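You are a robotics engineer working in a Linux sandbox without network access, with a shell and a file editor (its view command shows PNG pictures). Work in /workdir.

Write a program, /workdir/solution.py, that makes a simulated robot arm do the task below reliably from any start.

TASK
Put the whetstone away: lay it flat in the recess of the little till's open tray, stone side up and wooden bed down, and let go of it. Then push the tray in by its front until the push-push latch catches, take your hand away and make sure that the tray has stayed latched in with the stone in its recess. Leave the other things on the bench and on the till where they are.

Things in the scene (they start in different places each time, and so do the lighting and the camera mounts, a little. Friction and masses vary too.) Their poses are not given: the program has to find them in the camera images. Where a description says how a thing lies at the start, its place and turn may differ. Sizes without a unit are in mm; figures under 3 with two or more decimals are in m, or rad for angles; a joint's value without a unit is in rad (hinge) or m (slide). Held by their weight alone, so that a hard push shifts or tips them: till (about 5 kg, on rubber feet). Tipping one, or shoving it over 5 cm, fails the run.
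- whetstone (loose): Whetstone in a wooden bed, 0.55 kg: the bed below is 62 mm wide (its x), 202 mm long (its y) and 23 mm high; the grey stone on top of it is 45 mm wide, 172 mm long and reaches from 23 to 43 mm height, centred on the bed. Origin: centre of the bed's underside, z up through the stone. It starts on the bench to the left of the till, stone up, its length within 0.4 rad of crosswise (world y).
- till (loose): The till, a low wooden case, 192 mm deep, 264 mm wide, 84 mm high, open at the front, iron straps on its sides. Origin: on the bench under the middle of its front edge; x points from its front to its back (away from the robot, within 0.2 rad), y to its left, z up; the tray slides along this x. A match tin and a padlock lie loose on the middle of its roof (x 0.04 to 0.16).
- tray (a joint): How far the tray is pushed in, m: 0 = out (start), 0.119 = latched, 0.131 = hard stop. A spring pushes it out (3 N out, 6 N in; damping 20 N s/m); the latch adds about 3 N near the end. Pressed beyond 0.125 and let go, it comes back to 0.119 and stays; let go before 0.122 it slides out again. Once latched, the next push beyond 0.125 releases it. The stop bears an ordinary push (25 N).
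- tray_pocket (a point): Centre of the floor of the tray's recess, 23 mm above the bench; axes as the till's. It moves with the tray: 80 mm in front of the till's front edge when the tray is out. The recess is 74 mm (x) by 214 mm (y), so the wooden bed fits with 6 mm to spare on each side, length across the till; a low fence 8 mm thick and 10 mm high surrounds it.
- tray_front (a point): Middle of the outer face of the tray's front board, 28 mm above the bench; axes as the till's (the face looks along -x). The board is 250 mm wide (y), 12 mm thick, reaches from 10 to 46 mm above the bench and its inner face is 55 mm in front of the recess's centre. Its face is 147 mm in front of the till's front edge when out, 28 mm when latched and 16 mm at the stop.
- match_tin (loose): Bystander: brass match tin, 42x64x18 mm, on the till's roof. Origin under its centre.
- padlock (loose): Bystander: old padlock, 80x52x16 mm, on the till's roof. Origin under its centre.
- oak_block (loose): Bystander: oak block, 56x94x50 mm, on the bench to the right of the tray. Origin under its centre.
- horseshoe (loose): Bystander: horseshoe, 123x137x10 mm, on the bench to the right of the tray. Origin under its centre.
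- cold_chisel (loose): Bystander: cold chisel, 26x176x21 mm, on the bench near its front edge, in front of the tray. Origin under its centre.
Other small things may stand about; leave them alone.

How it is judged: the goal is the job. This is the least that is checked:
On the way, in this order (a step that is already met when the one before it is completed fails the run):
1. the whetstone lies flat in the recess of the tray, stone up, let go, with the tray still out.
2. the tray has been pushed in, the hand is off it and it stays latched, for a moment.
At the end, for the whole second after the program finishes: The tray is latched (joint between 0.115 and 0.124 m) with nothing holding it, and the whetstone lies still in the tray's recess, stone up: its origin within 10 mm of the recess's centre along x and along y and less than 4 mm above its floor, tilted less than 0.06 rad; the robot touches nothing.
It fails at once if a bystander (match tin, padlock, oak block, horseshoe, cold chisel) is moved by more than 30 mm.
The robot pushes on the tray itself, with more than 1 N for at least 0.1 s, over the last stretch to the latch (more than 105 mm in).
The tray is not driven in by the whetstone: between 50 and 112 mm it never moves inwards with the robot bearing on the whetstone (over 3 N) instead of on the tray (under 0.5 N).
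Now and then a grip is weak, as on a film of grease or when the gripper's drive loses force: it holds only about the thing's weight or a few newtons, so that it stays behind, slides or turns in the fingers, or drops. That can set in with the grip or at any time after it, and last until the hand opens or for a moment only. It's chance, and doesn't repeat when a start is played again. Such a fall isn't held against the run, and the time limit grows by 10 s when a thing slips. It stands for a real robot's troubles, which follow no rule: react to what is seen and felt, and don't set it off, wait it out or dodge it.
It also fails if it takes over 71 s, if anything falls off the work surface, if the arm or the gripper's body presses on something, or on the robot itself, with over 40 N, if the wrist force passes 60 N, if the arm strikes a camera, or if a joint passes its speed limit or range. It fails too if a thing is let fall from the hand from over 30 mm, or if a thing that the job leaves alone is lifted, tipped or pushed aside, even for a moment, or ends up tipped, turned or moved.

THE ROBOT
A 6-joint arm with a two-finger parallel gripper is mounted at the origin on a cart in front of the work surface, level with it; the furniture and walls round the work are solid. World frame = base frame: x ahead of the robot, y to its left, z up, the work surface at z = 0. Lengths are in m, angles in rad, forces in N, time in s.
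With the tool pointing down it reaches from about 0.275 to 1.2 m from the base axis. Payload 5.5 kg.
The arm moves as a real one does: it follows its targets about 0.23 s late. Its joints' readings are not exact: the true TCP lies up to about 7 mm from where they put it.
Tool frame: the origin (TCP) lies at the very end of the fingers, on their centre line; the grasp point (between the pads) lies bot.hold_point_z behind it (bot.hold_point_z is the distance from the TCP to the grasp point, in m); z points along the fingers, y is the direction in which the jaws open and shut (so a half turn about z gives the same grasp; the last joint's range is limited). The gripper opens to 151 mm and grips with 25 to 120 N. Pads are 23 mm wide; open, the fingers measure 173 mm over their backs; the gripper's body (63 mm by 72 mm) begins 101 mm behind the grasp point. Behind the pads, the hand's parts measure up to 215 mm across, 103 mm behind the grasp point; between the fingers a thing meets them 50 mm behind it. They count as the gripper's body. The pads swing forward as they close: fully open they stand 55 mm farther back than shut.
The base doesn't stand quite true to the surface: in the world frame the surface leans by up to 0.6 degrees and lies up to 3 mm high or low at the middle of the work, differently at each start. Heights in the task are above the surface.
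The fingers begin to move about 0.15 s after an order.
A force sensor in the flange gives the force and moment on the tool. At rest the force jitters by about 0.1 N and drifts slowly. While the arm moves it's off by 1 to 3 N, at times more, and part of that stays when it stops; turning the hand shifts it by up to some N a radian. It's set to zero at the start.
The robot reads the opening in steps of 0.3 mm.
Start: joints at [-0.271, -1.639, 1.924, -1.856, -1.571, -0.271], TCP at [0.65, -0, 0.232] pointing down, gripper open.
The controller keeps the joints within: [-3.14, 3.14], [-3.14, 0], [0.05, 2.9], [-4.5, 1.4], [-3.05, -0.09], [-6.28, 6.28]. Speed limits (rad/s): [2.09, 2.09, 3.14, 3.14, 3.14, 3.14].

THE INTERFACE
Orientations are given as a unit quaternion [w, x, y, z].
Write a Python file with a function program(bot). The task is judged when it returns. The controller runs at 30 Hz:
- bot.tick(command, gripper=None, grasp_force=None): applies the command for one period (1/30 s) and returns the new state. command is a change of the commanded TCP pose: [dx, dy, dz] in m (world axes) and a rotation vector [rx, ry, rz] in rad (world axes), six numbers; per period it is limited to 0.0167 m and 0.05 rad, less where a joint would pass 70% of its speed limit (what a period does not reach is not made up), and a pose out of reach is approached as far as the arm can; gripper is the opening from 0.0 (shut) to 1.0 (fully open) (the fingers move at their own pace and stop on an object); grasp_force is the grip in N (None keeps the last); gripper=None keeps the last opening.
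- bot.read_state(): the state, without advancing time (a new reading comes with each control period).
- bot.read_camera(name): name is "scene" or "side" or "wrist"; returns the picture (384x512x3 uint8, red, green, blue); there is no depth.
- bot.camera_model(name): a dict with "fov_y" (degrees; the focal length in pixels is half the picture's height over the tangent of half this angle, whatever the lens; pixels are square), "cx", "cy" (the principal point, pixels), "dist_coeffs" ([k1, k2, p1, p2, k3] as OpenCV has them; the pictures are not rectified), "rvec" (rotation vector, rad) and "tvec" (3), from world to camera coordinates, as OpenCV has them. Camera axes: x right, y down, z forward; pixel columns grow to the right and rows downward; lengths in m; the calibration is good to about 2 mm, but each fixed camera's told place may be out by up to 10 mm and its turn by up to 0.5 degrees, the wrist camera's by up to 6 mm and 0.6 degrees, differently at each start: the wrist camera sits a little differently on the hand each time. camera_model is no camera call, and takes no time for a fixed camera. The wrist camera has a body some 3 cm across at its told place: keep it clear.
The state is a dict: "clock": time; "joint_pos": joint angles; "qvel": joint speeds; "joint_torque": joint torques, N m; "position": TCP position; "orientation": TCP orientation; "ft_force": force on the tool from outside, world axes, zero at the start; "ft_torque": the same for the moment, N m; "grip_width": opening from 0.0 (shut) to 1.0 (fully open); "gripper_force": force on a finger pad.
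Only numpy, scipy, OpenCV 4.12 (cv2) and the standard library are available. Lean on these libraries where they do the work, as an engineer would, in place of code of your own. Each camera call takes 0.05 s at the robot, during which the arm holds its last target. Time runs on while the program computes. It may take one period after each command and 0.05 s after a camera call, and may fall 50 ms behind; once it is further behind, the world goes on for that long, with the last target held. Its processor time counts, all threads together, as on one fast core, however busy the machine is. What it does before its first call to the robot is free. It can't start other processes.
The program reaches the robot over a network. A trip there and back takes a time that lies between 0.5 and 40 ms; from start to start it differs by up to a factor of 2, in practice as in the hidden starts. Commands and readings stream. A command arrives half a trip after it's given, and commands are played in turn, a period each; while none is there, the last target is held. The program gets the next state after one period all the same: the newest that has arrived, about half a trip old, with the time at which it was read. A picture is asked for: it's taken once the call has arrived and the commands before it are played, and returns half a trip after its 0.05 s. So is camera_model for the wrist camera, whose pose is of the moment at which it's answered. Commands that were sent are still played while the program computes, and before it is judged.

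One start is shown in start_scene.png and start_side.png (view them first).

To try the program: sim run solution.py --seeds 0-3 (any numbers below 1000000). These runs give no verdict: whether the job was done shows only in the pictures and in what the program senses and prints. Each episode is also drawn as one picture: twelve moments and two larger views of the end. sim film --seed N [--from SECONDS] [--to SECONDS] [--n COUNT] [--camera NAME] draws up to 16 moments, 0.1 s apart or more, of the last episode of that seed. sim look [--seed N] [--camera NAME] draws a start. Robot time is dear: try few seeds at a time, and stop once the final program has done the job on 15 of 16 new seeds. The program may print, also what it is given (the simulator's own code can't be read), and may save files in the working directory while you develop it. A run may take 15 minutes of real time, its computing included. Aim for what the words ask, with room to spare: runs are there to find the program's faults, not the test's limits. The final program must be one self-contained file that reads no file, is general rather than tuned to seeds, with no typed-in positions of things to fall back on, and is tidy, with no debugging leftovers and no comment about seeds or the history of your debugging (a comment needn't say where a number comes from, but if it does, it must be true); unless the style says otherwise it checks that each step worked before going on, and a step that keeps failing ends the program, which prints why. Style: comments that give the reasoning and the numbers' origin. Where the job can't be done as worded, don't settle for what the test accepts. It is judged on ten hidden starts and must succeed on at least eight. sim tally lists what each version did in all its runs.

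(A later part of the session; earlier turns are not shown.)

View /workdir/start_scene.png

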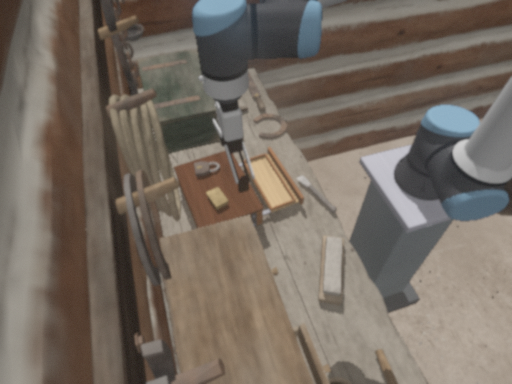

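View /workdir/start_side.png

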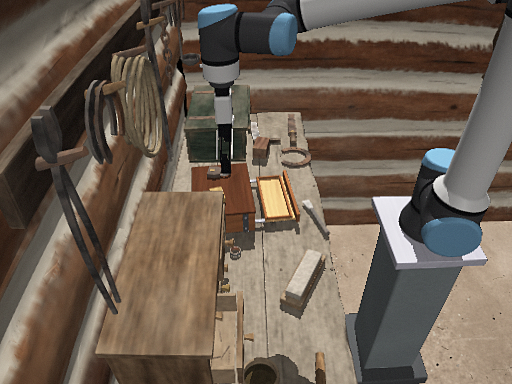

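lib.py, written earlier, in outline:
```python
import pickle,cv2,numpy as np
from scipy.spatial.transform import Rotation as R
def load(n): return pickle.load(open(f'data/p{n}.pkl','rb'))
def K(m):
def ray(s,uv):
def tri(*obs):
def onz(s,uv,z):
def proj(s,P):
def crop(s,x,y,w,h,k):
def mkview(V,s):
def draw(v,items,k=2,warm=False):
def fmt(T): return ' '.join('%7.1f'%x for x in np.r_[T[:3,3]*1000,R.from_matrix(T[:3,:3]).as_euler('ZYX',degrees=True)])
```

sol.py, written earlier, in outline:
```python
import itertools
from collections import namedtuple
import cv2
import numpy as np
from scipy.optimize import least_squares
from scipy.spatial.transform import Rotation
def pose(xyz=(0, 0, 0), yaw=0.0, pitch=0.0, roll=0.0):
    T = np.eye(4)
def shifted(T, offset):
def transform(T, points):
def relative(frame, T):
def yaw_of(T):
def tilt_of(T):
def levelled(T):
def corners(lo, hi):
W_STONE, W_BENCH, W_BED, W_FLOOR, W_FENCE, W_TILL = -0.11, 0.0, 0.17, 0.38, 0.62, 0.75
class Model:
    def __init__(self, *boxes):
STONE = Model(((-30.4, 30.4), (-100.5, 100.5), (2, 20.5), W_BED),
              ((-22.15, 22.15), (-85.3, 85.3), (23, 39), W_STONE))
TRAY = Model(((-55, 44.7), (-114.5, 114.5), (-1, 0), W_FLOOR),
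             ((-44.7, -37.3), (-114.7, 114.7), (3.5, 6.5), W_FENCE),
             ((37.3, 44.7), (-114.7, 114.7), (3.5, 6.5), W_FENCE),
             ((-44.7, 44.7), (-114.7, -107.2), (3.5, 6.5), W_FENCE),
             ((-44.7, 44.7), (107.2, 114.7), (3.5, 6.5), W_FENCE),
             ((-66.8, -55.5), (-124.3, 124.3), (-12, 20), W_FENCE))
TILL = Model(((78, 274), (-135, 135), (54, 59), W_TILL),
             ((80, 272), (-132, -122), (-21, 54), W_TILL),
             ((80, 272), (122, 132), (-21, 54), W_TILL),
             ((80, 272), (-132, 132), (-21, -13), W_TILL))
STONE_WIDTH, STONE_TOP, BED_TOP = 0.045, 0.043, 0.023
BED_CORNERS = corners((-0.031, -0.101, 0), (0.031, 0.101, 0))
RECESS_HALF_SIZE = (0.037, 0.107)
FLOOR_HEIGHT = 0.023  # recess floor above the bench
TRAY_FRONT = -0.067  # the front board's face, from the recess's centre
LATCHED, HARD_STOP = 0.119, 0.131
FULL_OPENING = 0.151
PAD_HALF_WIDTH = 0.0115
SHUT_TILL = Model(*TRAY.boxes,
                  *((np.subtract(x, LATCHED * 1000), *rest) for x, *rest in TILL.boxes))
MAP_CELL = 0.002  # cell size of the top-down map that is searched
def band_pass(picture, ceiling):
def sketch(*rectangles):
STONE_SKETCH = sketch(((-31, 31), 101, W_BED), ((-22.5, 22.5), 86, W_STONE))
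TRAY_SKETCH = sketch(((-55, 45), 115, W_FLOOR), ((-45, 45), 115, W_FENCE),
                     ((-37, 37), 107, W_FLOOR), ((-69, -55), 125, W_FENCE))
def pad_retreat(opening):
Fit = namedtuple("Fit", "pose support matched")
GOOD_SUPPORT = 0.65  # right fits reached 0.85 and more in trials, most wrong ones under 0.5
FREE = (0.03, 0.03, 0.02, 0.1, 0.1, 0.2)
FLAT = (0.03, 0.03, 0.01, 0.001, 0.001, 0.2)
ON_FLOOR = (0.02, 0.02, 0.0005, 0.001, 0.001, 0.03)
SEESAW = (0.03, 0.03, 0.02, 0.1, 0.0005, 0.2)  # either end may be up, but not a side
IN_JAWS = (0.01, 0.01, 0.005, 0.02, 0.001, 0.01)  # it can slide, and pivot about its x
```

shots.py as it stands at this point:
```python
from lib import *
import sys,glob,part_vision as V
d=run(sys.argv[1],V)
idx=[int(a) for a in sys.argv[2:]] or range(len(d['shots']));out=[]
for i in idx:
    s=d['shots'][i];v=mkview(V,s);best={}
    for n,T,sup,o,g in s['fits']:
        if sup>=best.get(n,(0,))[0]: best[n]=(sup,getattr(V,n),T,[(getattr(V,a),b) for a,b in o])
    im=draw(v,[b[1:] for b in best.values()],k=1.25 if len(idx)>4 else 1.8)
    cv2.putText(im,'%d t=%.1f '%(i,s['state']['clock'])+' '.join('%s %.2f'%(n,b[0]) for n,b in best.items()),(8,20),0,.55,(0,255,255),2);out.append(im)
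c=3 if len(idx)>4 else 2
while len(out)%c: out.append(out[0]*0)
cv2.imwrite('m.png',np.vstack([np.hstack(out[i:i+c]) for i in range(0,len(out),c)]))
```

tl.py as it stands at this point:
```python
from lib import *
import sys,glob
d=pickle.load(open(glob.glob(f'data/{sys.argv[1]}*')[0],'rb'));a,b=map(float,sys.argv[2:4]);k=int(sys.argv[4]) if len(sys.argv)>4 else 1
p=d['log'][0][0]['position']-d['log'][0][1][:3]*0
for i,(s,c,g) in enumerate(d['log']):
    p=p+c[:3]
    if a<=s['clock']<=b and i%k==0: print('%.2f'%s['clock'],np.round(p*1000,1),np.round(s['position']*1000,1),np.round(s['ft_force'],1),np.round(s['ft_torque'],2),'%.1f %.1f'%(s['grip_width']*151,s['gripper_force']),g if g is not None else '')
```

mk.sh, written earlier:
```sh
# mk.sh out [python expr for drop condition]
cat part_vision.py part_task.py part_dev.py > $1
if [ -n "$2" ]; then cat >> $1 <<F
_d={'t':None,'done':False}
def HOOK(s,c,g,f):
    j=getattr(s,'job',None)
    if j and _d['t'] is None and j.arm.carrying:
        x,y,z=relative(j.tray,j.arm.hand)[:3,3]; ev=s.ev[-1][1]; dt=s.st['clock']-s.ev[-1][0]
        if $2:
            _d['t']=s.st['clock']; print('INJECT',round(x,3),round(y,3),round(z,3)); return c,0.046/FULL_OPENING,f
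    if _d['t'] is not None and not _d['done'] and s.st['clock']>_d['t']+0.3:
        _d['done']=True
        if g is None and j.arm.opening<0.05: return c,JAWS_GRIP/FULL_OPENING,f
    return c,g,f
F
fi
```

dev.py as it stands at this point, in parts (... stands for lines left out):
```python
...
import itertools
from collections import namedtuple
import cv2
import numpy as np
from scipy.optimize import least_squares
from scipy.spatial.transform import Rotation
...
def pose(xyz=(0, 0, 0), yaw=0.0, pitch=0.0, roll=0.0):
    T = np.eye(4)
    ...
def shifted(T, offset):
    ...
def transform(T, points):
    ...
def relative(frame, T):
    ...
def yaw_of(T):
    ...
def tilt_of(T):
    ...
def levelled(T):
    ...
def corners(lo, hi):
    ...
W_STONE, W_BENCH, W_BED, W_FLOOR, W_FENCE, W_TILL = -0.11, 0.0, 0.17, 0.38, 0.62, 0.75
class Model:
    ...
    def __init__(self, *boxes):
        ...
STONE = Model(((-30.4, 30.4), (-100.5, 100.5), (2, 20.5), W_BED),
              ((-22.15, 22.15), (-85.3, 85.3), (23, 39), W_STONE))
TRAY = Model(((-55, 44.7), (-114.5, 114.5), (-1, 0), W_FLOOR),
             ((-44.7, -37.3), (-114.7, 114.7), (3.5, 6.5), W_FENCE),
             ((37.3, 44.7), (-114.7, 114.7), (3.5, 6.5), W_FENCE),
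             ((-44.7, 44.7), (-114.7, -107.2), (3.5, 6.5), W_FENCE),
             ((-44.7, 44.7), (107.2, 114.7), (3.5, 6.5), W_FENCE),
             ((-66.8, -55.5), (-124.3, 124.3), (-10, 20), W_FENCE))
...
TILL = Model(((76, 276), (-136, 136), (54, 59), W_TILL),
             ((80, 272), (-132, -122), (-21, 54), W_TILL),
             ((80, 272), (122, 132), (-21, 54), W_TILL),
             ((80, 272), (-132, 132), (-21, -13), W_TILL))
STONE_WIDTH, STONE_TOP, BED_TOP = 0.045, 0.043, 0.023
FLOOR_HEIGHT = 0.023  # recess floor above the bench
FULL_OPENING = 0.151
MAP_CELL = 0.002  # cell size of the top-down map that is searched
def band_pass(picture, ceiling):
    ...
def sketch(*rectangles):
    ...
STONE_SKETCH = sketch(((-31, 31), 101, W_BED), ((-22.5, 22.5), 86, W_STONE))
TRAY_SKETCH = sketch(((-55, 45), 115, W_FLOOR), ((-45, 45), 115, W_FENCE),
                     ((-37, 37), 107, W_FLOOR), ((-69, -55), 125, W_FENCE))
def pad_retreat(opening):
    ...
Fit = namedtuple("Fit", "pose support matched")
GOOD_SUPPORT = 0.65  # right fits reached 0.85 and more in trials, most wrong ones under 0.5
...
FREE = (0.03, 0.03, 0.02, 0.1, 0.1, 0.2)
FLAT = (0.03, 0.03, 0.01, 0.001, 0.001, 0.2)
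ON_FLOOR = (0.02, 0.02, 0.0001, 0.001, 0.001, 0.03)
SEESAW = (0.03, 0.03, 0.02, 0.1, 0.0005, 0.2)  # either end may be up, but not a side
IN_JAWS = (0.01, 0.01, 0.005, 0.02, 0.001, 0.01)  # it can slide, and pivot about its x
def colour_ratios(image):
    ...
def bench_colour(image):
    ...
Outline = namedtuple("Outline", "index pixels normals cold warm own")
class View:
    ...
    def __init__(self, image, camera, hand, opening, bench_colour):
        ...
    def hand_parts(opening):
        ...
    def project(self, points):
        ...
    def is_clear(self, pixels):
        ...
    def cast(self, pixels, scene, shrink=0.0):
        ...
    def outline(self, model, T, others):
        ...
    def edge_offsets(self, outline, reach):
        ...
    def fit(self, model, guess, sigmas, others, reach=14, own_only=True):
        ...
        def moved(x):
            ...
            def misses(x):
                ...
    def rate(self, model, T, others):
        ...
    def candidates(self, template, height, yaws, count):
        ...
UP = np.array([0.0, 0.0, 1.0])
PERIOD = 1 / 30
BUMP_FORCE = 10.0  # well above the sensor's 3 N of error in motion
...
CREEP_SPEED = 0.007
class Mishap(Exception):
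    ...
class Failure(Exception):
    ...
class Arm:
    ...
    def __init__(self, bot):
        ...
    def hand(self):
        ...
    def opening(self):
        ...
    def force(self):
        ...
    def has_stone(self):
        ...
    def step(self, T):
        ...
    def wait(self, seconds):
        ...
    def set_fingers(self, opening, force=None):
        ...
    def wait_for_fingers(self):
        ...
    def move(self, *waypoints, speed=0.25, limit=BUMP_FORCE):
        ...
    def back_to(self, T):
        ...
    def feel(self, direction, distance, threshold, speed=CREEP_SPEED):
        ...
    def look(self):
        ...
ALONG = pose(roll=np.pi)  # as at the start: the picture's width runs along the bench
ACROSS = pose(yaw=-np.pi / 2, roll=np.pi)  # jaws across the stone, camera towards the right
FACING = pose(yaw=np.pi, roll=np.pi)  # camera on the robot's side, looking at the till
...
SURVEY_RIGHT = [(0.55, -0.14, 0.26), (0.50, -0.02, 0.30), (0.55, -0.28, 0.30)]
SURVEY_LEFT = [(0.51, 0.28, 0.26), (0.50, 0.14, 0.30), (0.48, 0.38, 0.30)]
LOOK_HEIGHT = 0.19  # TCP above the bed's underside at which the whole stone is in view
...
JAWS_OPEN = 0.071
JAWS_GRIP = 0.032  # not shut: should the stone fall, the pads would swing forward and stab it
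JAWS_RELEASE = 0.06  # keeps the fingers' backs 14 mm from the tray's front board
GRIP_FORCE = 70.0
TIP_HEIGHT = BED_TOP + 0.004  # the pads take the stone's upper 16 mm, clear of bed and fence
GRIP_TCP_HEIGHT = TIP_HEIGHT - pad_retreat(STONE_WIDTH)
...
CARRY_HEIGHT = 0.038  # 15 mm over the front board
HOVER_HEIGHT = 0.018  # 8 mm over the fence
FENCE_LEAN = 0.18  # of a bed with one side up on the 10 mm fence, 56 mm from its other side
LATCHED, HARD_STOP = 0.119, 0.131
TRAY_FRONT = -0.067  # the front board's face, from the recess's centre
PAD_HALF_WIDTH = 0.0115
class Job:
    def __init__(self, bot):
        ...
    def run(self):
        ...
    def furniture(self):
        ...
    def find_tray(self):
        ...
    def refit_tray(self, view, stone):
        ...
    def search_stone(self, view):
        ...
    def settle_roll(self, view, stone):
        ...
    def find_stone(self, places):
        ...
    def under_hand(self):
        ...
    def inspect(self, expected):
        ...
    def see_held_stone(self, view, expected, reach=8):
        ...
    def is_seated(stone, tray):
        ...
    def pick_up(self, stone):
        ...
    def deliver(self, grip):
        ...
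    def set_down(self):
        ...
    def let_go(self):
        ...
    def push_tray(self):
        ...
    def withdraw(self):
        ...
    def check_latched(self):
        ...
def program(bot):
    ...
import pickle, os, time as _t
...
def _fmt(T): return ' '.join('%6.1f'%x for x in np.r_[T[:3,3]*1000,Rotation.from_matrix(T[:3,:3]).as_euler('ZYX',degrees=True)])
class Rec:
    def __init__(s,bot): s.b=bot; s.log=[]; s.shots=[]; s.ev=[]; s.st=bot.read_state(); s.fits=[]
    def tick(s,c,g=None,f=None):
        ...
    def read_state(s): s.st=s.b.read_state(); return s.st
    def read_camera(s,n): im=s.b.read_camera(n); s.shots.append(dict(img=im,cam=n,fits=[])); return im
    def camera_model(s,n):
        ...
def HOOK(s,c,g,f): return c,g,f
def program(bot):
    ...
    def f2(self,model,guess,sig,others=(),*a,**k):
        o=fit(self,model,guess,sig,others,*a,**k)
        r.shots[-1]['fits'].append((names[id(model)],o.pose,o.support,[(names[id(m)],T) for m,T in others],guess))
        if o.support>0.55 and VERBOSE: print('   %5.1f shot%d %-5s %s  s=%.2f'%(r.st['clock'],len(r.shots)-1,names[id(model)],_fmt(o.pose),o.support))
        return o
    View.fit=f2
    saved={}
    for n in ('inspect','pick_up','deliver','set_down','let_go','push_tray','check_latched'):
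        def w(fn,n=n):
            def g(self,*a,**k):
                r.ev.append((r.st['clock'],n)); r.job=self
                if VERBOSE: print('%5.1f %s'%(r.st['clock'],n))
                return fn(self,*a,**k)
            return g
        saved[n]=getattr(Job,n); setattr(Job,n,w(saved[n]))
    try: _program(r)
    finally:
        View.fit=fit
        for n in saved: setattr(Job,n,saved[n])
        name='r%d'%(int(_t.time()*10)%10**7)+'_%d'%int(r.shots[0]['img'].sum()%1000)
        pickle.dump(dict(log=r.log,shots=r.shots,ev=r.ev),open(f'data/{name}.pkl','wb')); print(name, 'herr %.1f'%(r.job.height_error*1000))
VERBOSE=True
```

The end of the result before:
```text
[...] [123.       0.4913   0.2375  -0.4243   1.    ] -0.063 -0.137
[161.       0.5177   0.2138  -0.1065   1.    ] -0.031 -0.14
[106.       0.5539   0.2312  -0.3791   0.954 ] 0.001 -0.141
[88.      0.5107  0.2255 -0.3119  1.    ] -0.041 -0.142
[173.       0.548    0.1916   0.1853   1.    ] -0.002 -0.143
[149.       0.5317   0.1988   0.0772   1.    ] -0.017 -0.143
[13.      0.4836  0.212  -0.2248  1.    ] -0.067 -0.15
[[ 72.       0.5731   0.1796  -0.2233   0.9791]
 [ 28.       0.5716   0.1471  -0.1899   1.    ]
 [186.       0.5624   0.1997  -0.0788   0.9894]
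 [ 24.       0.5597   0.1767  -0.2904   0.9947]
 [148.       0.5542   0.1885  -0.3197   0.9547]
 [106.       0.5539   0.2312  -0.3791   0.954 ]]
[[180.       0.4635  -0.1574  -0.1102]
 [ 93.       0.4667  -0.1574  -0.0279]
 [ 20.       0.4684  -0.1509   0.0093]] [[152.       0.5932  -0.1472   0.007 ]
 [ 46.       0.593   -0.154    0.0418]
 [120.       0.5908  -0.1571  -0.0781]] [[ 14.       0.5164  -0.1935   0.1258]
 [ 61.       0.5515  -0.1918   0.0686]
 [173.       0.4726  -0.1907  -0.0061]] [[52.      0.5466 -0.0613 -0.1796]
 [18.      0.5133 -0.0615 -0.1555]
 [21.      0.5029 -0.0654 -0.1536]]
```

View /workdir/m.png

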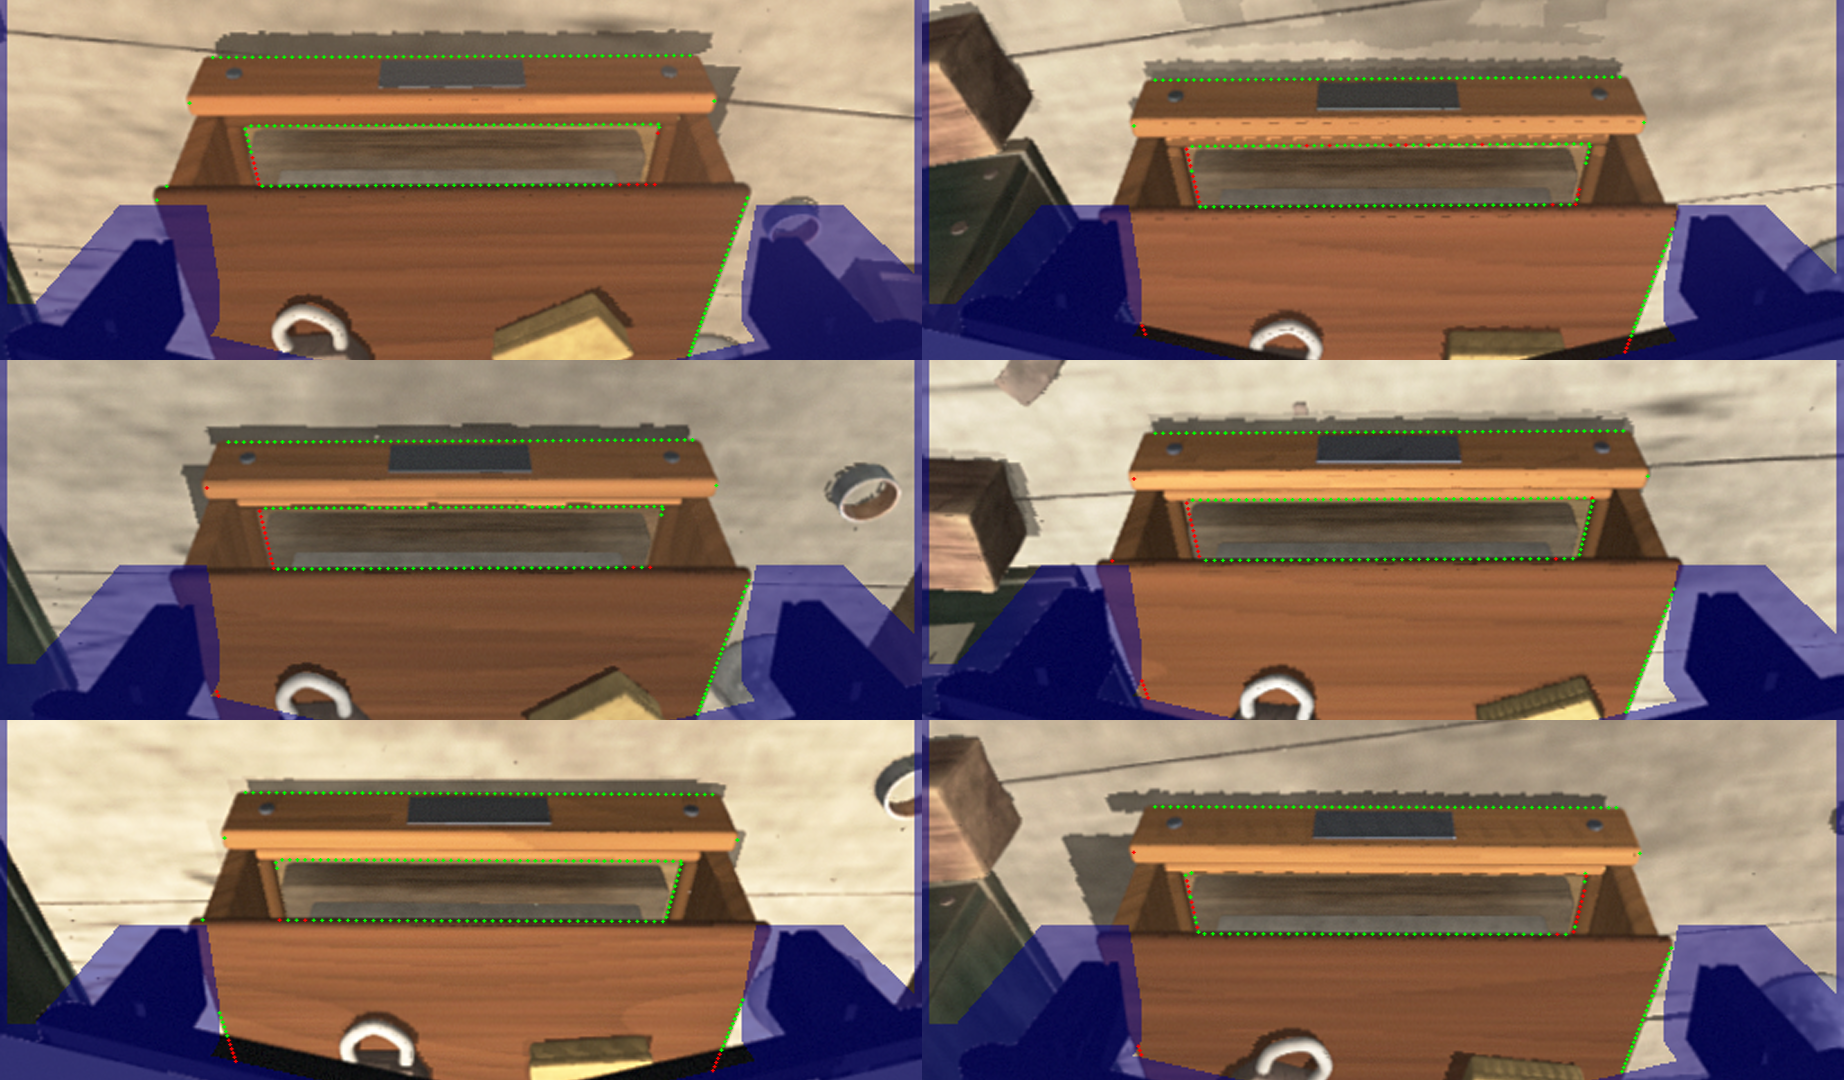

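```bash
cd /workdir; cat > scan2.py <<'E'
from lib import *
import sol as V
from multiprocessing import Pool
cv2.setNumThreads(1)
s0=load(3)[2]
def one(n):
    s=dict(s0,img=cv2.imread(f'data/w{n}.png')[...,::-1].copy());v=mkview(V,s)
    F=[v.fit(V.STONE,V.pose((x,y,0),a),V.ON_FLOOR,[],reach=14) for x in(.53,.55,.57) for y in(.26,.285,.31,.335,.355) for a in(-.3,-.1,.1,.3)]
    F=[f for f in F if f.matched>.9 and f.support>.7]
    if F:
        f=max(F,key=lambda f:f.support+f.matched);return (n,*f.pose[:2,3],V.yaw_of(f.pose),f.support)
r=np.array([x for x in Pool(4).map(one,range(4,201)) if x]);print(len(r),r.min(0),r.max(0))
ex=r[:,1]+.0675*np.cos(r[:,3])-.616;ey=r[:,2]+.0675*np.sin(r[:,3])+.018-.365
m=np.minimum(ex,ey)
for i in np.argsort(-m)[:10]:print(r[i],ex[i].round(3),ey[i].round(3))
print(r[np.argsort(-r[:,1])[:8]])
E
OMP_NUM_THREADS=1 OPENBLAS_NUM_THREADS=1 python3 scan2.py; sim film --seed 4 --from 7 --to 13 --n 6 --camera side
```

```text
43 [ 4.      0.489   0.2312 -0.6087  0.7667] [195.       0.588    0.3683   0.5886   1.    ]
[116.       0.5757   0.3448   0.1049   0.8667] 0.027 0.005
[35.      0.539   0.3454 -0.0282  0.9333] -0.01 -0.003
[162.       0.5379   0.3413  -0.0698   0.95  ] -0.011 -0.01
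[141.       0.529    0.3327  -0.086    1.    ] -0.02 -0.02
[195.       0.5246   0.3332  -0.0088   1.    ] -0.024 -0.014
[ 4.      0.5601  0.3213 -0.0226  1.    ] 0.012 -0.027
[172.       0.5205   0.3606   0.1257   0.8167] -0.029 0.022
[56.      0.5224  0.3129  0.3244  1.    ] -0.03 -0.013
[6.     0.5165 0.3683 0.1527 0.7667] -0.033 0.032
[165.       0.5778   0.3032   0.1616   0.9405] 0.028 -0.033
[[187.       0.588    0.2472  -0.0216   0.9437]
 [165.       0.5778   0.3032   0.1616   0.9405]
 [116.       0.5757   0.3448   0.1049   0.8667]
 [101.       0.5681   0.3152  -0.0259   0.9583]
 [166.       0.5679   0.2735  -0.2413   0.9741]
 [ 27.       0.5631   0.2403  -0.3841   0.943 ]
 [  4.       0.5601   0.3213  -0.0226   1.    ]
 [ 50.       0.5579   0.2479  -0.3131   0.9932]]
picture: /workdir/pics/part_0_4.png
```

```bash
cd /workdir; bash mk.sh dev.py; sed -i 's/^VERBOSE=True/VERBOSE=False/' dev.py; for s in 116 187 28; do sim run dev.py --seeds $s; done; sim film --seed 116 --from 6.5 --to 14 --n 9 --camera side;  sim film --seed 187 --from 6.5 --to 14 --n 9 --camera side
```

```text
seed 116: ran (39.27 s, 0.81 s of it while the program computed)
  peaks (forces smoothed over 0.04 s; joint_speed as a share of its limit): {'wrist_N': 20.65, 'joint_speed': 0.42}
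  printed:
    slip [0.  0.  0.1] 0.004
    lowered [ 0.2 -0.2  0.6]
    stop 0.13170944335019844
    latch [110.1   3.9   0. ] (np.float64(0.9148936170212766), np.float64(0.9565217391304348))
    inside [ 0.1 -0.   0. ] 0.5
    Done: the whetstone lies in the recess and the tray is latched.
    r2252949_579 herr 0.0
seed 116 drawn, picture: /workdir/pics/film_16_116.png
1 run
seed 187: ran (40.21 s, 0.84 s of it while the program computed)
  peaks (forces smoothed over 0.04 s; joint_speed as a share of its limit): {'wrist_N': 22.03, 'joint_speed': 0.38}
  printed:
    slip [-0.  -0.   0.1] 0.002
    lowered [0.5 0.1 1.6]
    stop 0.13167553465964538
    latch [120.4   5.6   0.3] (np.float64(1.0), np.float64(0.9867549668874173))
    inside [-0.1  0.  -0. ] 0.5
    Done: the whetstone lies in the recess and the tray is latched.
    r2253602_628 herr -6.7
seed 187 drawn, picture: /workdir/pics/film_17_187.png
1 run
seed 28: ran (48.71 s, 0.97 s of it while the program computed)
  peaks (forces smoothed over 0.04 s; joint_speed as a share of its limit): {'wrist_N': 24.22, 'joint_speed': 0.36}
  printed:
    Mishap: the stone slipped out of the fingers.
    The stone is not in the recess yet.
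    slip [-0.  0.  0.] 0.003
    lowered [0.2 0.  2.3]
    stop 0.13156033810261747
    latch [113.6   2.9   0.3] (np.float64(0.9444444444444444), np.float64(0.9707317073170731))
    inside [ 0.3 -0.   0. ] 0.5
    Done: the whetstone lies in the recess and the tray is latched.
    r2254515_966 herr -2.3
seed 28 drawn, picture: /workdir/pics/film_18_28.png
1 run
picture: /workdir/pics/part_1_116.png
picture: /workdir/pics/part_2_187.png
```

View /workdir/pics/part_1_116.png

```bash
cd /workdir; cat > fs.py <<'E'
from lib import *
import sys,sol as V
for r in sys.argv[1:]:
    d=run(r,V);L=d['log'];t=np.array([s['clock'] for s,_,_ in L]);F=np.array([s['ft_force'] for s,_,_ in L]);P=np.array([s['position'] for s,_,_ in L])
    print(r,[ (fmt(f[1])) for f in d['shots'][2]['fits'][-1:]],fmt(max(d['shots'][0]['fits'],key=lambda f:f[2])[1]))
    dF=np.linalg.norm(F[3:]-F[:-3],axis=1);last=-9
    for i in np.flatnonzero(dF>4):
        if t[i]-last>.6: print('   jump t=%.1f %s z=%.0f dF=%.1f'%(t[i],[n for a,n in d['ev'] if a<=t[i]][-1:],P[i,2]*1000,dF[i:i+12].max()))
        last=t[i]
E
python3 fs.py r2252949 r2253602 r2254515; python3 shots.py r2252949 2 3 4 5
```

View /workdir/m.png

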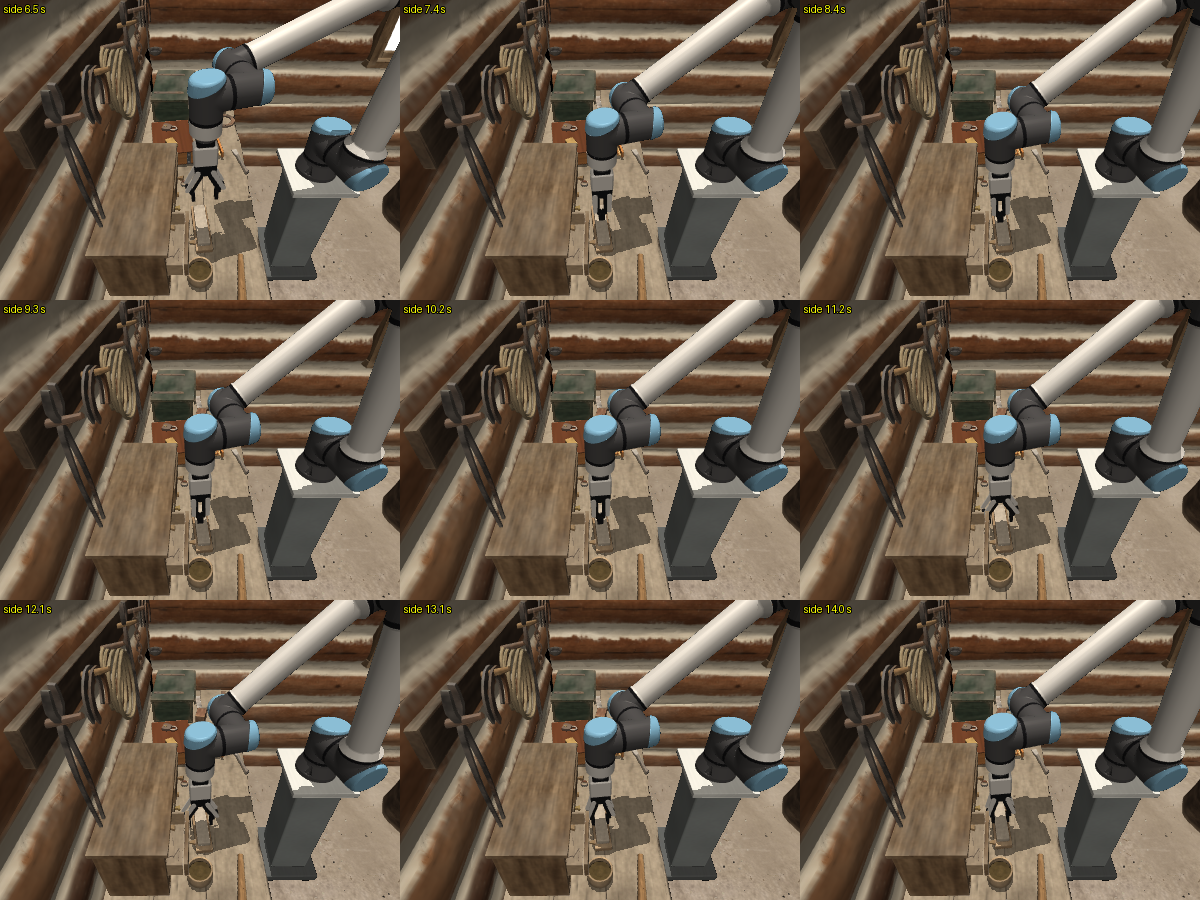

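```text
r2252949 ['  569.9   335.0     7.0     5.3    -0.9    -2.0']   541.6  -182.9    28.8     8.6     0.0    -0.0
   jump t=2.1 [] z=260 dF=4.3
   jump t=5.2 ['inspect'] z=220 dF=4.8
   jump t=9.9 ['pick_up'] z=50 dF=14.3
   jump t=12.3 ['pick_up'] z=28 dF=39.4
   jump t=32.3 ['push_tray'] z=38 dF=8.3
   jump t=34.6 ['push_tray'] z=38 dF=9.4
r2253602 ['  581.6   248.7    12.8    -1.6    -0.1    -1.7']   460.0  -207.1    36.6    -5.1     0.0     0.0
   jump t=11.0 ['pick_up'] z=50 dF=21.1
   jump t=11.9 ['pick_up'] z=49 dF=14.7
   jump t=13.4 ['pick_up'] z=27 dF=50.2
   jump t=22.1 ['deliver'] z=52 dF=6.1
   jump t=30.8 ['push_tray'] z=38 dF=4.3
   jump t=33.2 ['push_tray'] z=38 dF=9.7
   jump t=35.5 ['push_tray'] z=38 dF=9.9
r2254515 ['  567.7   141.2     7.9   -11.5    -1.0    -2.5']   522.9  -126.7    27.7    -9.9     0.0    -0.0
   jump t=4.8 ['inspect'] z=248 dF=4.0
   jump t=10.4 ['pick_up'] z=50 dF=18.2
   jump t=12.9 ['pick_up'] z=28 dF=48.1
   jump t=20.4 ['pick_up'] z=50 dF=19.2
   jump t=22.9 ['pick_up'] z=28 dF=48.1
   jump t=31.1 ['deliver'] z=51 dF=9.8
   jump t=39.5 ['push_tray'] z=36 dF=4.0
   jump t=41.8 ['push_tray'] z=36 dF=10.7
   jump t=44.1 ['push_tray'] z=36 dF=10.2
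```

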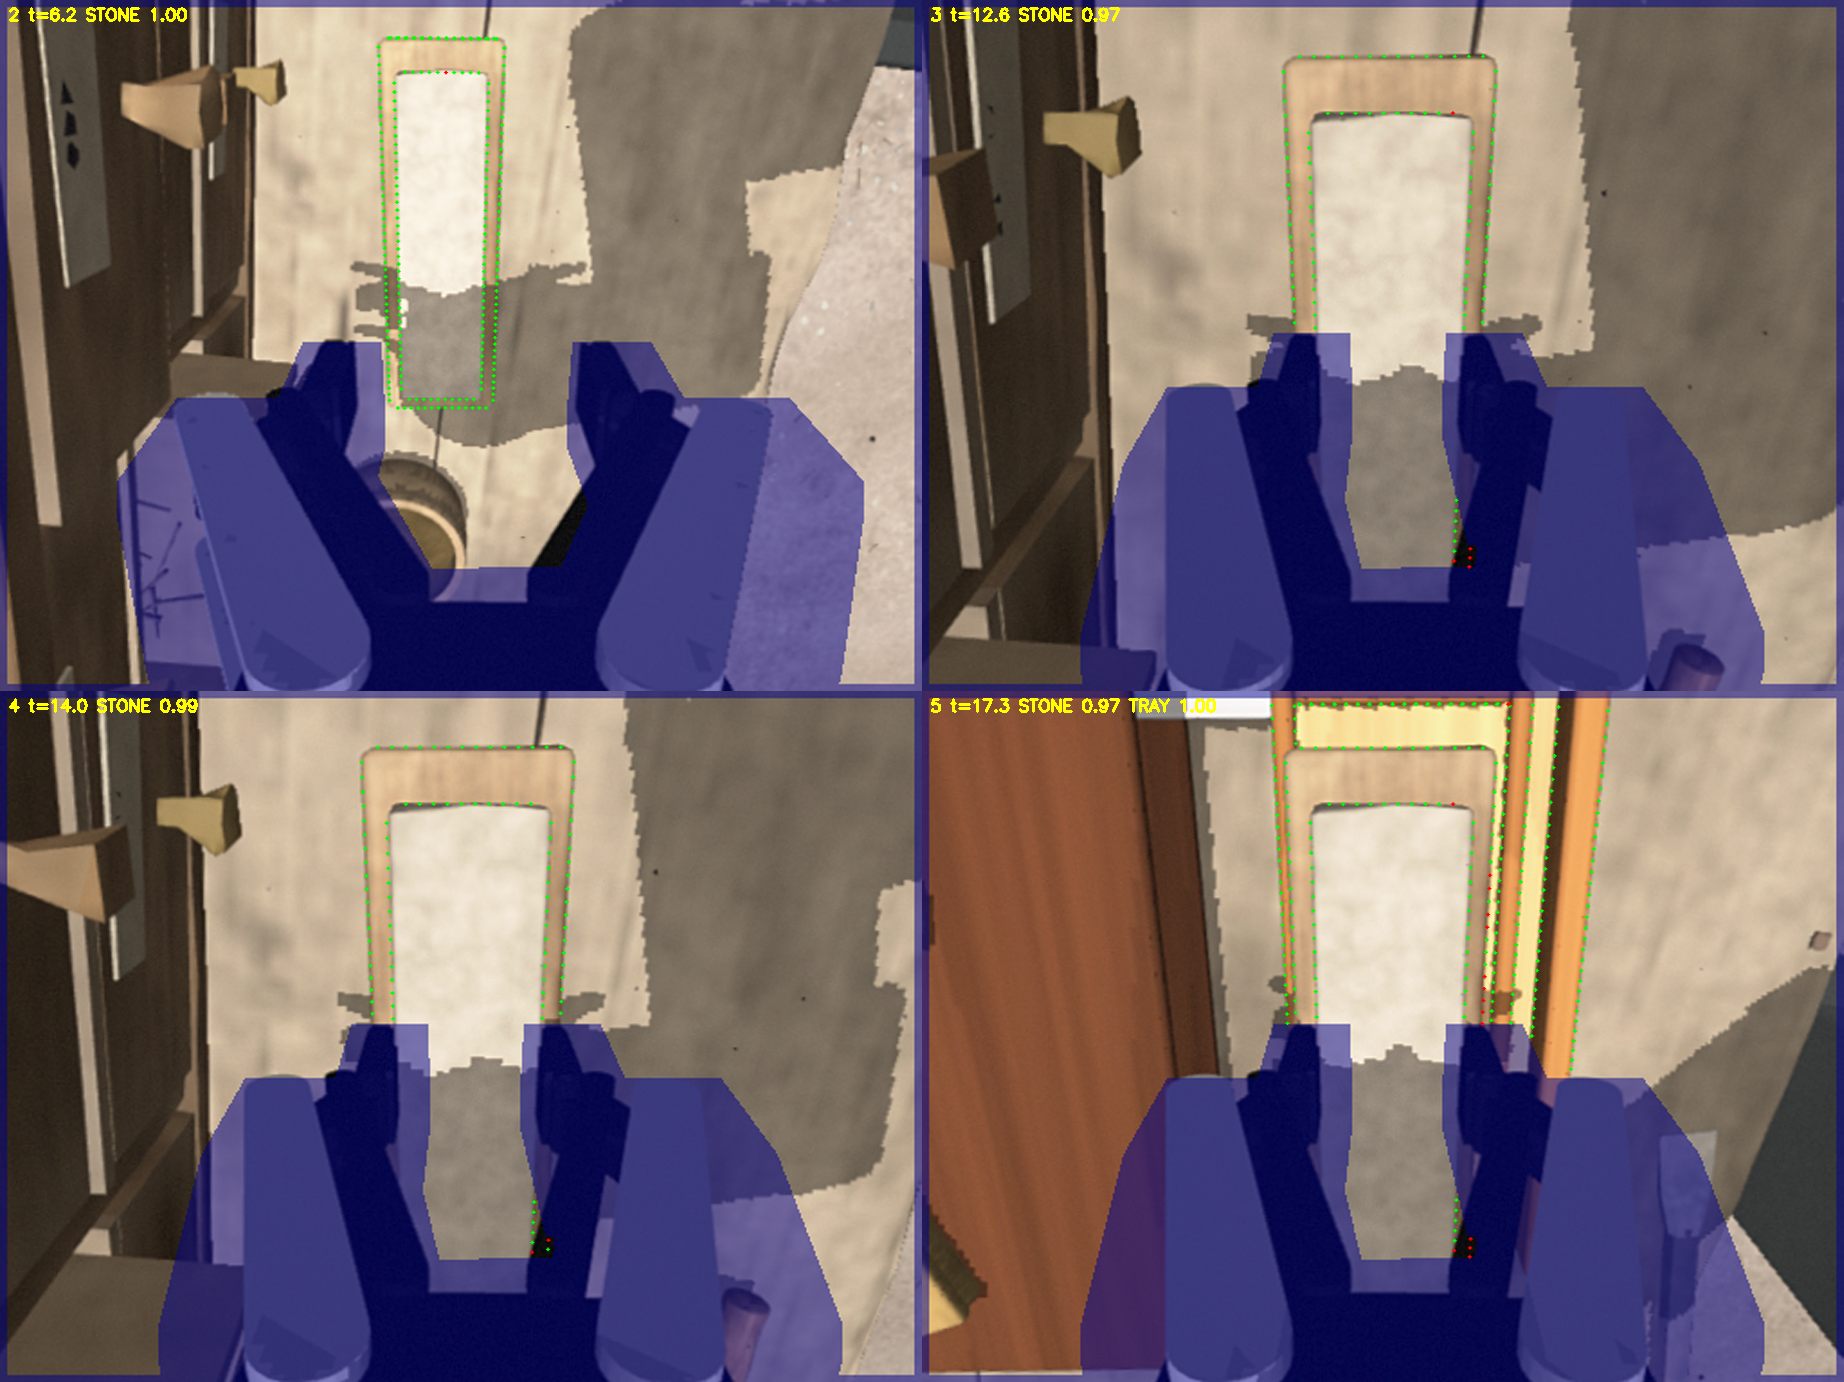

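```bash
cd /workdir; python3 tl.py r2253602 10.9 13.8 | awk 'NR<14 || (NR>24&&NR<40) || NR>72'; python3 tl.py r2254515 12.8 14.2 2
```

```text
10.91 [581.6 248.8  48.7] [581.6 248.8  50.2] [-5.1  0.3  0.2] [ 0.01  0.13 -0.  ] 0.0 0.0 
10.94 [581.6 248.8  48.4] [581.6 248.8  50. ] [-4.9  0.3  0.5] [ 0.02  0.11 -0.  ] 0.0 0.0 
10.97 [581.6 248.8  48.2] [581.6 248.8  49.8] [-4.7  0.6  0.2] [ 0.03  0.12 -0.02] -0.0 0.0 
11.01 [581.6 248.8  48. ] [581.6 248.7  49.5] [-4.6  0.6  0.7] [0.03 0.1  0.  ] -0.0 0.0 
11.04 [581.6 248.8  47.7] [581.6 248.7  49.3] [-4.6  0.3  0.8] [0.02 0.11 0.  ] 0.0 0.3 
11.07 [581.6 248.8  47.5] [581.7 248.8  49.2] [-8.1 -0.5  8.8] [-0.32  1.38  0.01] 0.0 4.1 
11.11 [581.6 248.8  49.3] [581.8 248.8  49.1] [-12.1  -1.5  16.2] [-0.63  2.97  0.02] 0.0 7.9 
11.14 [581.6 248.8  49.3] [581.8 248.7  49. ] [-13.5  -1.8  19.8] [-0.68  3.47 -0.  ] 0.0 9.8 
11.18 [581.6 248.8  49.3] [581.9 248.8  49.1] [-10.9  -1.1  13.7] [-0.51  2.62  0.01] 0.0 6.9 
11.21 [581.6 248.8  49.3] [581.9 248.8  49.1] [-9.1 -0.7 10.5] [-0.39  1.93  0.  ] 0.0 5.0 
11.24 [581.6 248.8  49.3] [581.9 248.8  49.2] [-7.9 -0.1  7.3] [-0.24  1.29  0.01] 0.0 3.4 
11.28 [581.6 248.8  49.3] [581.8 248.8  49.2] [-6.4  0.   4.7] [-0.12  0.78  0.01] 0.0 2.1 
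11.31 [581.6 248.8  49.3] [581.8 248.8  49.2] [-5.6  0.2  3.3] [-0.05  0.39 -0.01] 0.0 1.2 
11.71 [581.6 248.8  49.3] [581.6 248.8  49.3] [-4.8  0.2  0.6] [0.03 0.11 0.01] 27.7 0.0 
11.74 [581.6 248.8  49.3] [581.6 248.8  49.3] [-4.8  0.1  0.5] [0.03 0.11 0.  ] 32.9 0.0 
11.78 [581.6 248.8  49.3] [581.6 248.7  49.3] [-4.9  0.4  0.3] [0.02 0.11 0.01] 38.4 0.0 
11.81 [581.6 248.8  49.3] [581.6 248.7  49.4] [-4.6  0.1  0.7] [0.03 0.1  0.02] 43.7 0.0 
11.84 [581.6 248.8  49.3] [581.6 248.7  49.3] [-4.8 -0.   0.5] [0.02 0.11 0.  ] 49.2 0.0 
11.88 [581.6 248.8  49.3] [581.6 248.7  49.4] [-4.7  0.1  0.7] [ 0.01  0.1  -0.  ] 54.4 0.0 
11.91 [581.6 248.8  49.3] [581.6 248.8  49.4] [-5.   0.2  0.7] [ 0.02  0.12 -0.  ] 59.6 0.0 
11.94 [581.6 248.8  49.3] [581.6 248.8  49.4] [-4.7  0.   1. ] [ 0.02  0.13 -0.  ] 65.2 0.0 
11.97 [581.6 248.8  49.3] [581.3 248.8  49.3] [-18.6  -2.9  -2.6] [-0.94  4.36 -0.  ] 69.8 0.0 
12.01 [581.6 248.8  49.3] [580.6 248.6  48.7] [-10.   -2.   -2.9] [-0.65  1.77 -0.05] 70.7 0.0 
12.04 [581.6 248.8  49.3] [580.5 248.6  48.6] [-10.   -1.9  -3.1] [-0.67  1.87 -0.05] 71.0 0.0 
12.07 [581.6 248.8  49.3] [580.5 248.5  48.6] [-9.6 -1.6 -3.2] [-0.68  1.86 -0.05] 71.0 0.0 
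12.11 [581.6 248.8  49.3] [580.5 248.6  48.6] [-9.8 -1.9 -2.8] [-0.67  1.87 -0.06] 71.0 0.0 
12.14 [581.6 248.8  49.3] [580.5 248.6  48.6] [-10.1  -2.1  -2.5] [-0.64  1.91 -0.03] 71.0 0.0 
12.18 [581.6 248.8  49.3] [580.5 248.6  48.6] [-10.1  -1.7  -2.7] [-0.62  1.9  -0.02] 71.0 0.0 
13.31 [581.6 248.8  27.2] [581.6 248.7  27.4] [-4.5  0.6  0.4] [ 0.01  0.1  -0.01] 71.0 0.0 
13.34 [581.6 248.8  27.2] [581.6 248.8  27.3] [-4.5  0.2  0.7] [ 0.02  0.1  -0.  ] 71.0 0.0 
13.38 [581.6 248.8  27.2] [581.6 248.7  27.3] [-4.5  0.4  0.5] [ 0.04  0.1  -0.01] 71.0 0.0 
13.41 [581.6 248.8  27.2] [581.5 248.8  27.2] [-4.7  0.1  0.2] [0.03 0.08 0.01] 69.5 0.0 
13.44 [581.6 248.8  27.2] [581.6 248.8  27.2] [-4.5  0.1  0.6] [ 0.03  0.09 -0.01] 64.6 0.0 
13.47 [581.6 248.8  27.2] [581.6 248.8  27.2] [-4.8  0.4  0.4] [0.03 0.1  0.01] 59.3 0.0 
13.51 [581.6 248.8  27.2] [581.5 248.8  27.2] [-4.5  0.   0.1] [ 0.03  0.09 -0.  ] 54.1 0.0 
13.54 [581.6 248.8  27.2] [582.1 248.8  27.5] [-1.8 -0.5  4. ] [-0.04 -1.38  0.02] 48.6 1.9 
13.57 [581.6 248.8  27.2] [582.3 248.8  27.7] [-17.   -3.3  49.1] [-1.38  6.01  0.  ] 44.0 35.8 
13.61 [581.6 248.8  27.2] [582.6 248.8  28.2] [-9.  -0.3 18.9] [-0.17  2.14 -0.  ] 42.4 70.8 
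13.64 [581.6 248.8  27.2] [582.5 248.9  28.2] [-8.4 -0.7 17.3] [-0.44  1.86  0.  ] 42.4 70.5 
13.68 [581.6 248.8  27.2] [582.6 248.9  28.2] [-8.2 -0.9 17.4] [-0.41  1.83  0.  ] 42.4 70.5 
13.71 [581.6 248.8  27.2] [582.6 248.8  28.2] [-8.2 -1.1 17.4] [-0.43  1.81  0.01] 42.4 70.5 
13.74 [581.6 248.8  27.2] [582.5 248.9  28.2] [-8.3 -0.9 17.2] [-0.41  1.8   0.01] 42.4 70.5 
12.80 [567.8 141.2  27.6] [567.7 141.2  27.6] [-1.7 -0.1  0.4] [-0.01 -0.04 -0.04] 71.0 0.0 
12.87 [567.8 141.2  27.6] [567.7 141.2  27.6] [-1.8 -0.3  0.1] [ 0.02 -0.02 -0.01] 64.6 0.0 
12.93 [567.8 141.2  27.6] [567.7 141.2  27.6] [-1.5 -0.4 -0. ] [ 0.02 -0.03 -0.03] 54.1 0.0 
13.00 [567.8 141.2  27.6] [567.5 141.2  27.5] [-20.5  -0.1  44.5] [-0.14  6.92 -0.01] 44.0 35.8 
13.07 [567.8 141.2  27.6] [568.2 141.2  28.2] [-6.6  0.2 14.4] [ 0.13  2.01 -0.02] 42.4 71.8 
13.13 [567.8 141.2  27.6] [568.2 141.2  28.2] [-6.5  0.6 14.1] [ 0.13  1.99 -0.  ] 42.4 71.8 
13.25 [567.8 141.2  28. ] [568.2 141.2  28.1] [-4.9  0.7 10.1] [0.06 0.9  0.04] 42.4 72.8 
13.32 [567.8 141.2  30.7] [568.2 141.2  28.1] [-3.2  0.3  6.3] [0.1  0.26 0.03] 42.4 72.5 
13.38 [567.8 141.2  35.4] [568.  141.2  28.3] [ 0.1  0.1 -3.6] [-0.05 -0.93  0.  ] 42.7 64.4 
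13.45 [567.8 141.2  41.1] [567.6 141.2  29.5] [-0.6  0.4 -3.2] [-0.09 -0.63 -0.03] 43.0 54.2 
13.52 [567.8 141.2  47. ] [567.5 141.1  32.2] [-0.8 -0.8 -3.8] [-0.09 -0.43  0.  ] 43.0 50.3 
13.58 [567.8 141.2  52.3] [567.4 141.2  36.1] [-1.6 -0.2 -2.9] [ 0.02 -0.07 -0.01] 43.0 45.0 
13.65 [567.8 141.2  56.1] [567.4 141.2  40.8] [-2.4  0.5 -2.5] [ 0.04  0.21 -0.04] 43.0 38.7 
13.72 [567.8 141.2  57.6] [567.4 141.2  45.5] [-3.2  0.8 -2. ] [ 0.07  0.25 -0.04] 42.4 35.5 
13.78 [567.8 141.2  72.6] [568.1 141.1  50.2] [-1.2  0.3  1.5] [ 0.   -0.06 -0.03] 32.3 0.0 
13.85 [567.8 141.2  72.6] [567.7 141.2  54.2] [-2.8 -0.6 -1.2] [-0.01  0.05 -0.03] 32.0 0.0 
13.92 [567.8 141.2  72.6] [567.8 141.2  60.2] [-2.  -0.4  0.6] [ 0.   -0.06 -0.01] 32.0 0.0 
13.98 [567.8 141.2  72.6] [568.  141.2  65.2] [-1.5  0.2  1.2] [-0.01 -0.06 -0.03] 32.0 0.0 
14.05 [567.8 141.2  72.6] [568.  141.2  68.4] [-1.6 -0.3  0.7] [-0.01 -0.04 -0.03] 32.0 0.0 
14.12 [567.8 141.2  72.6] [568.  141.2  70.2] [-1.7 -0.3  0.2] [ 0.01 -0.04 -0.02] 32.0 0.0 0.3973509933774834
14.18 [567.8 141.2  72.6] [567.8 141.2  71.2] [-1.3  0.3 -0.1] [ 0.   -0.04 -0.03] 32.0 0.0
```

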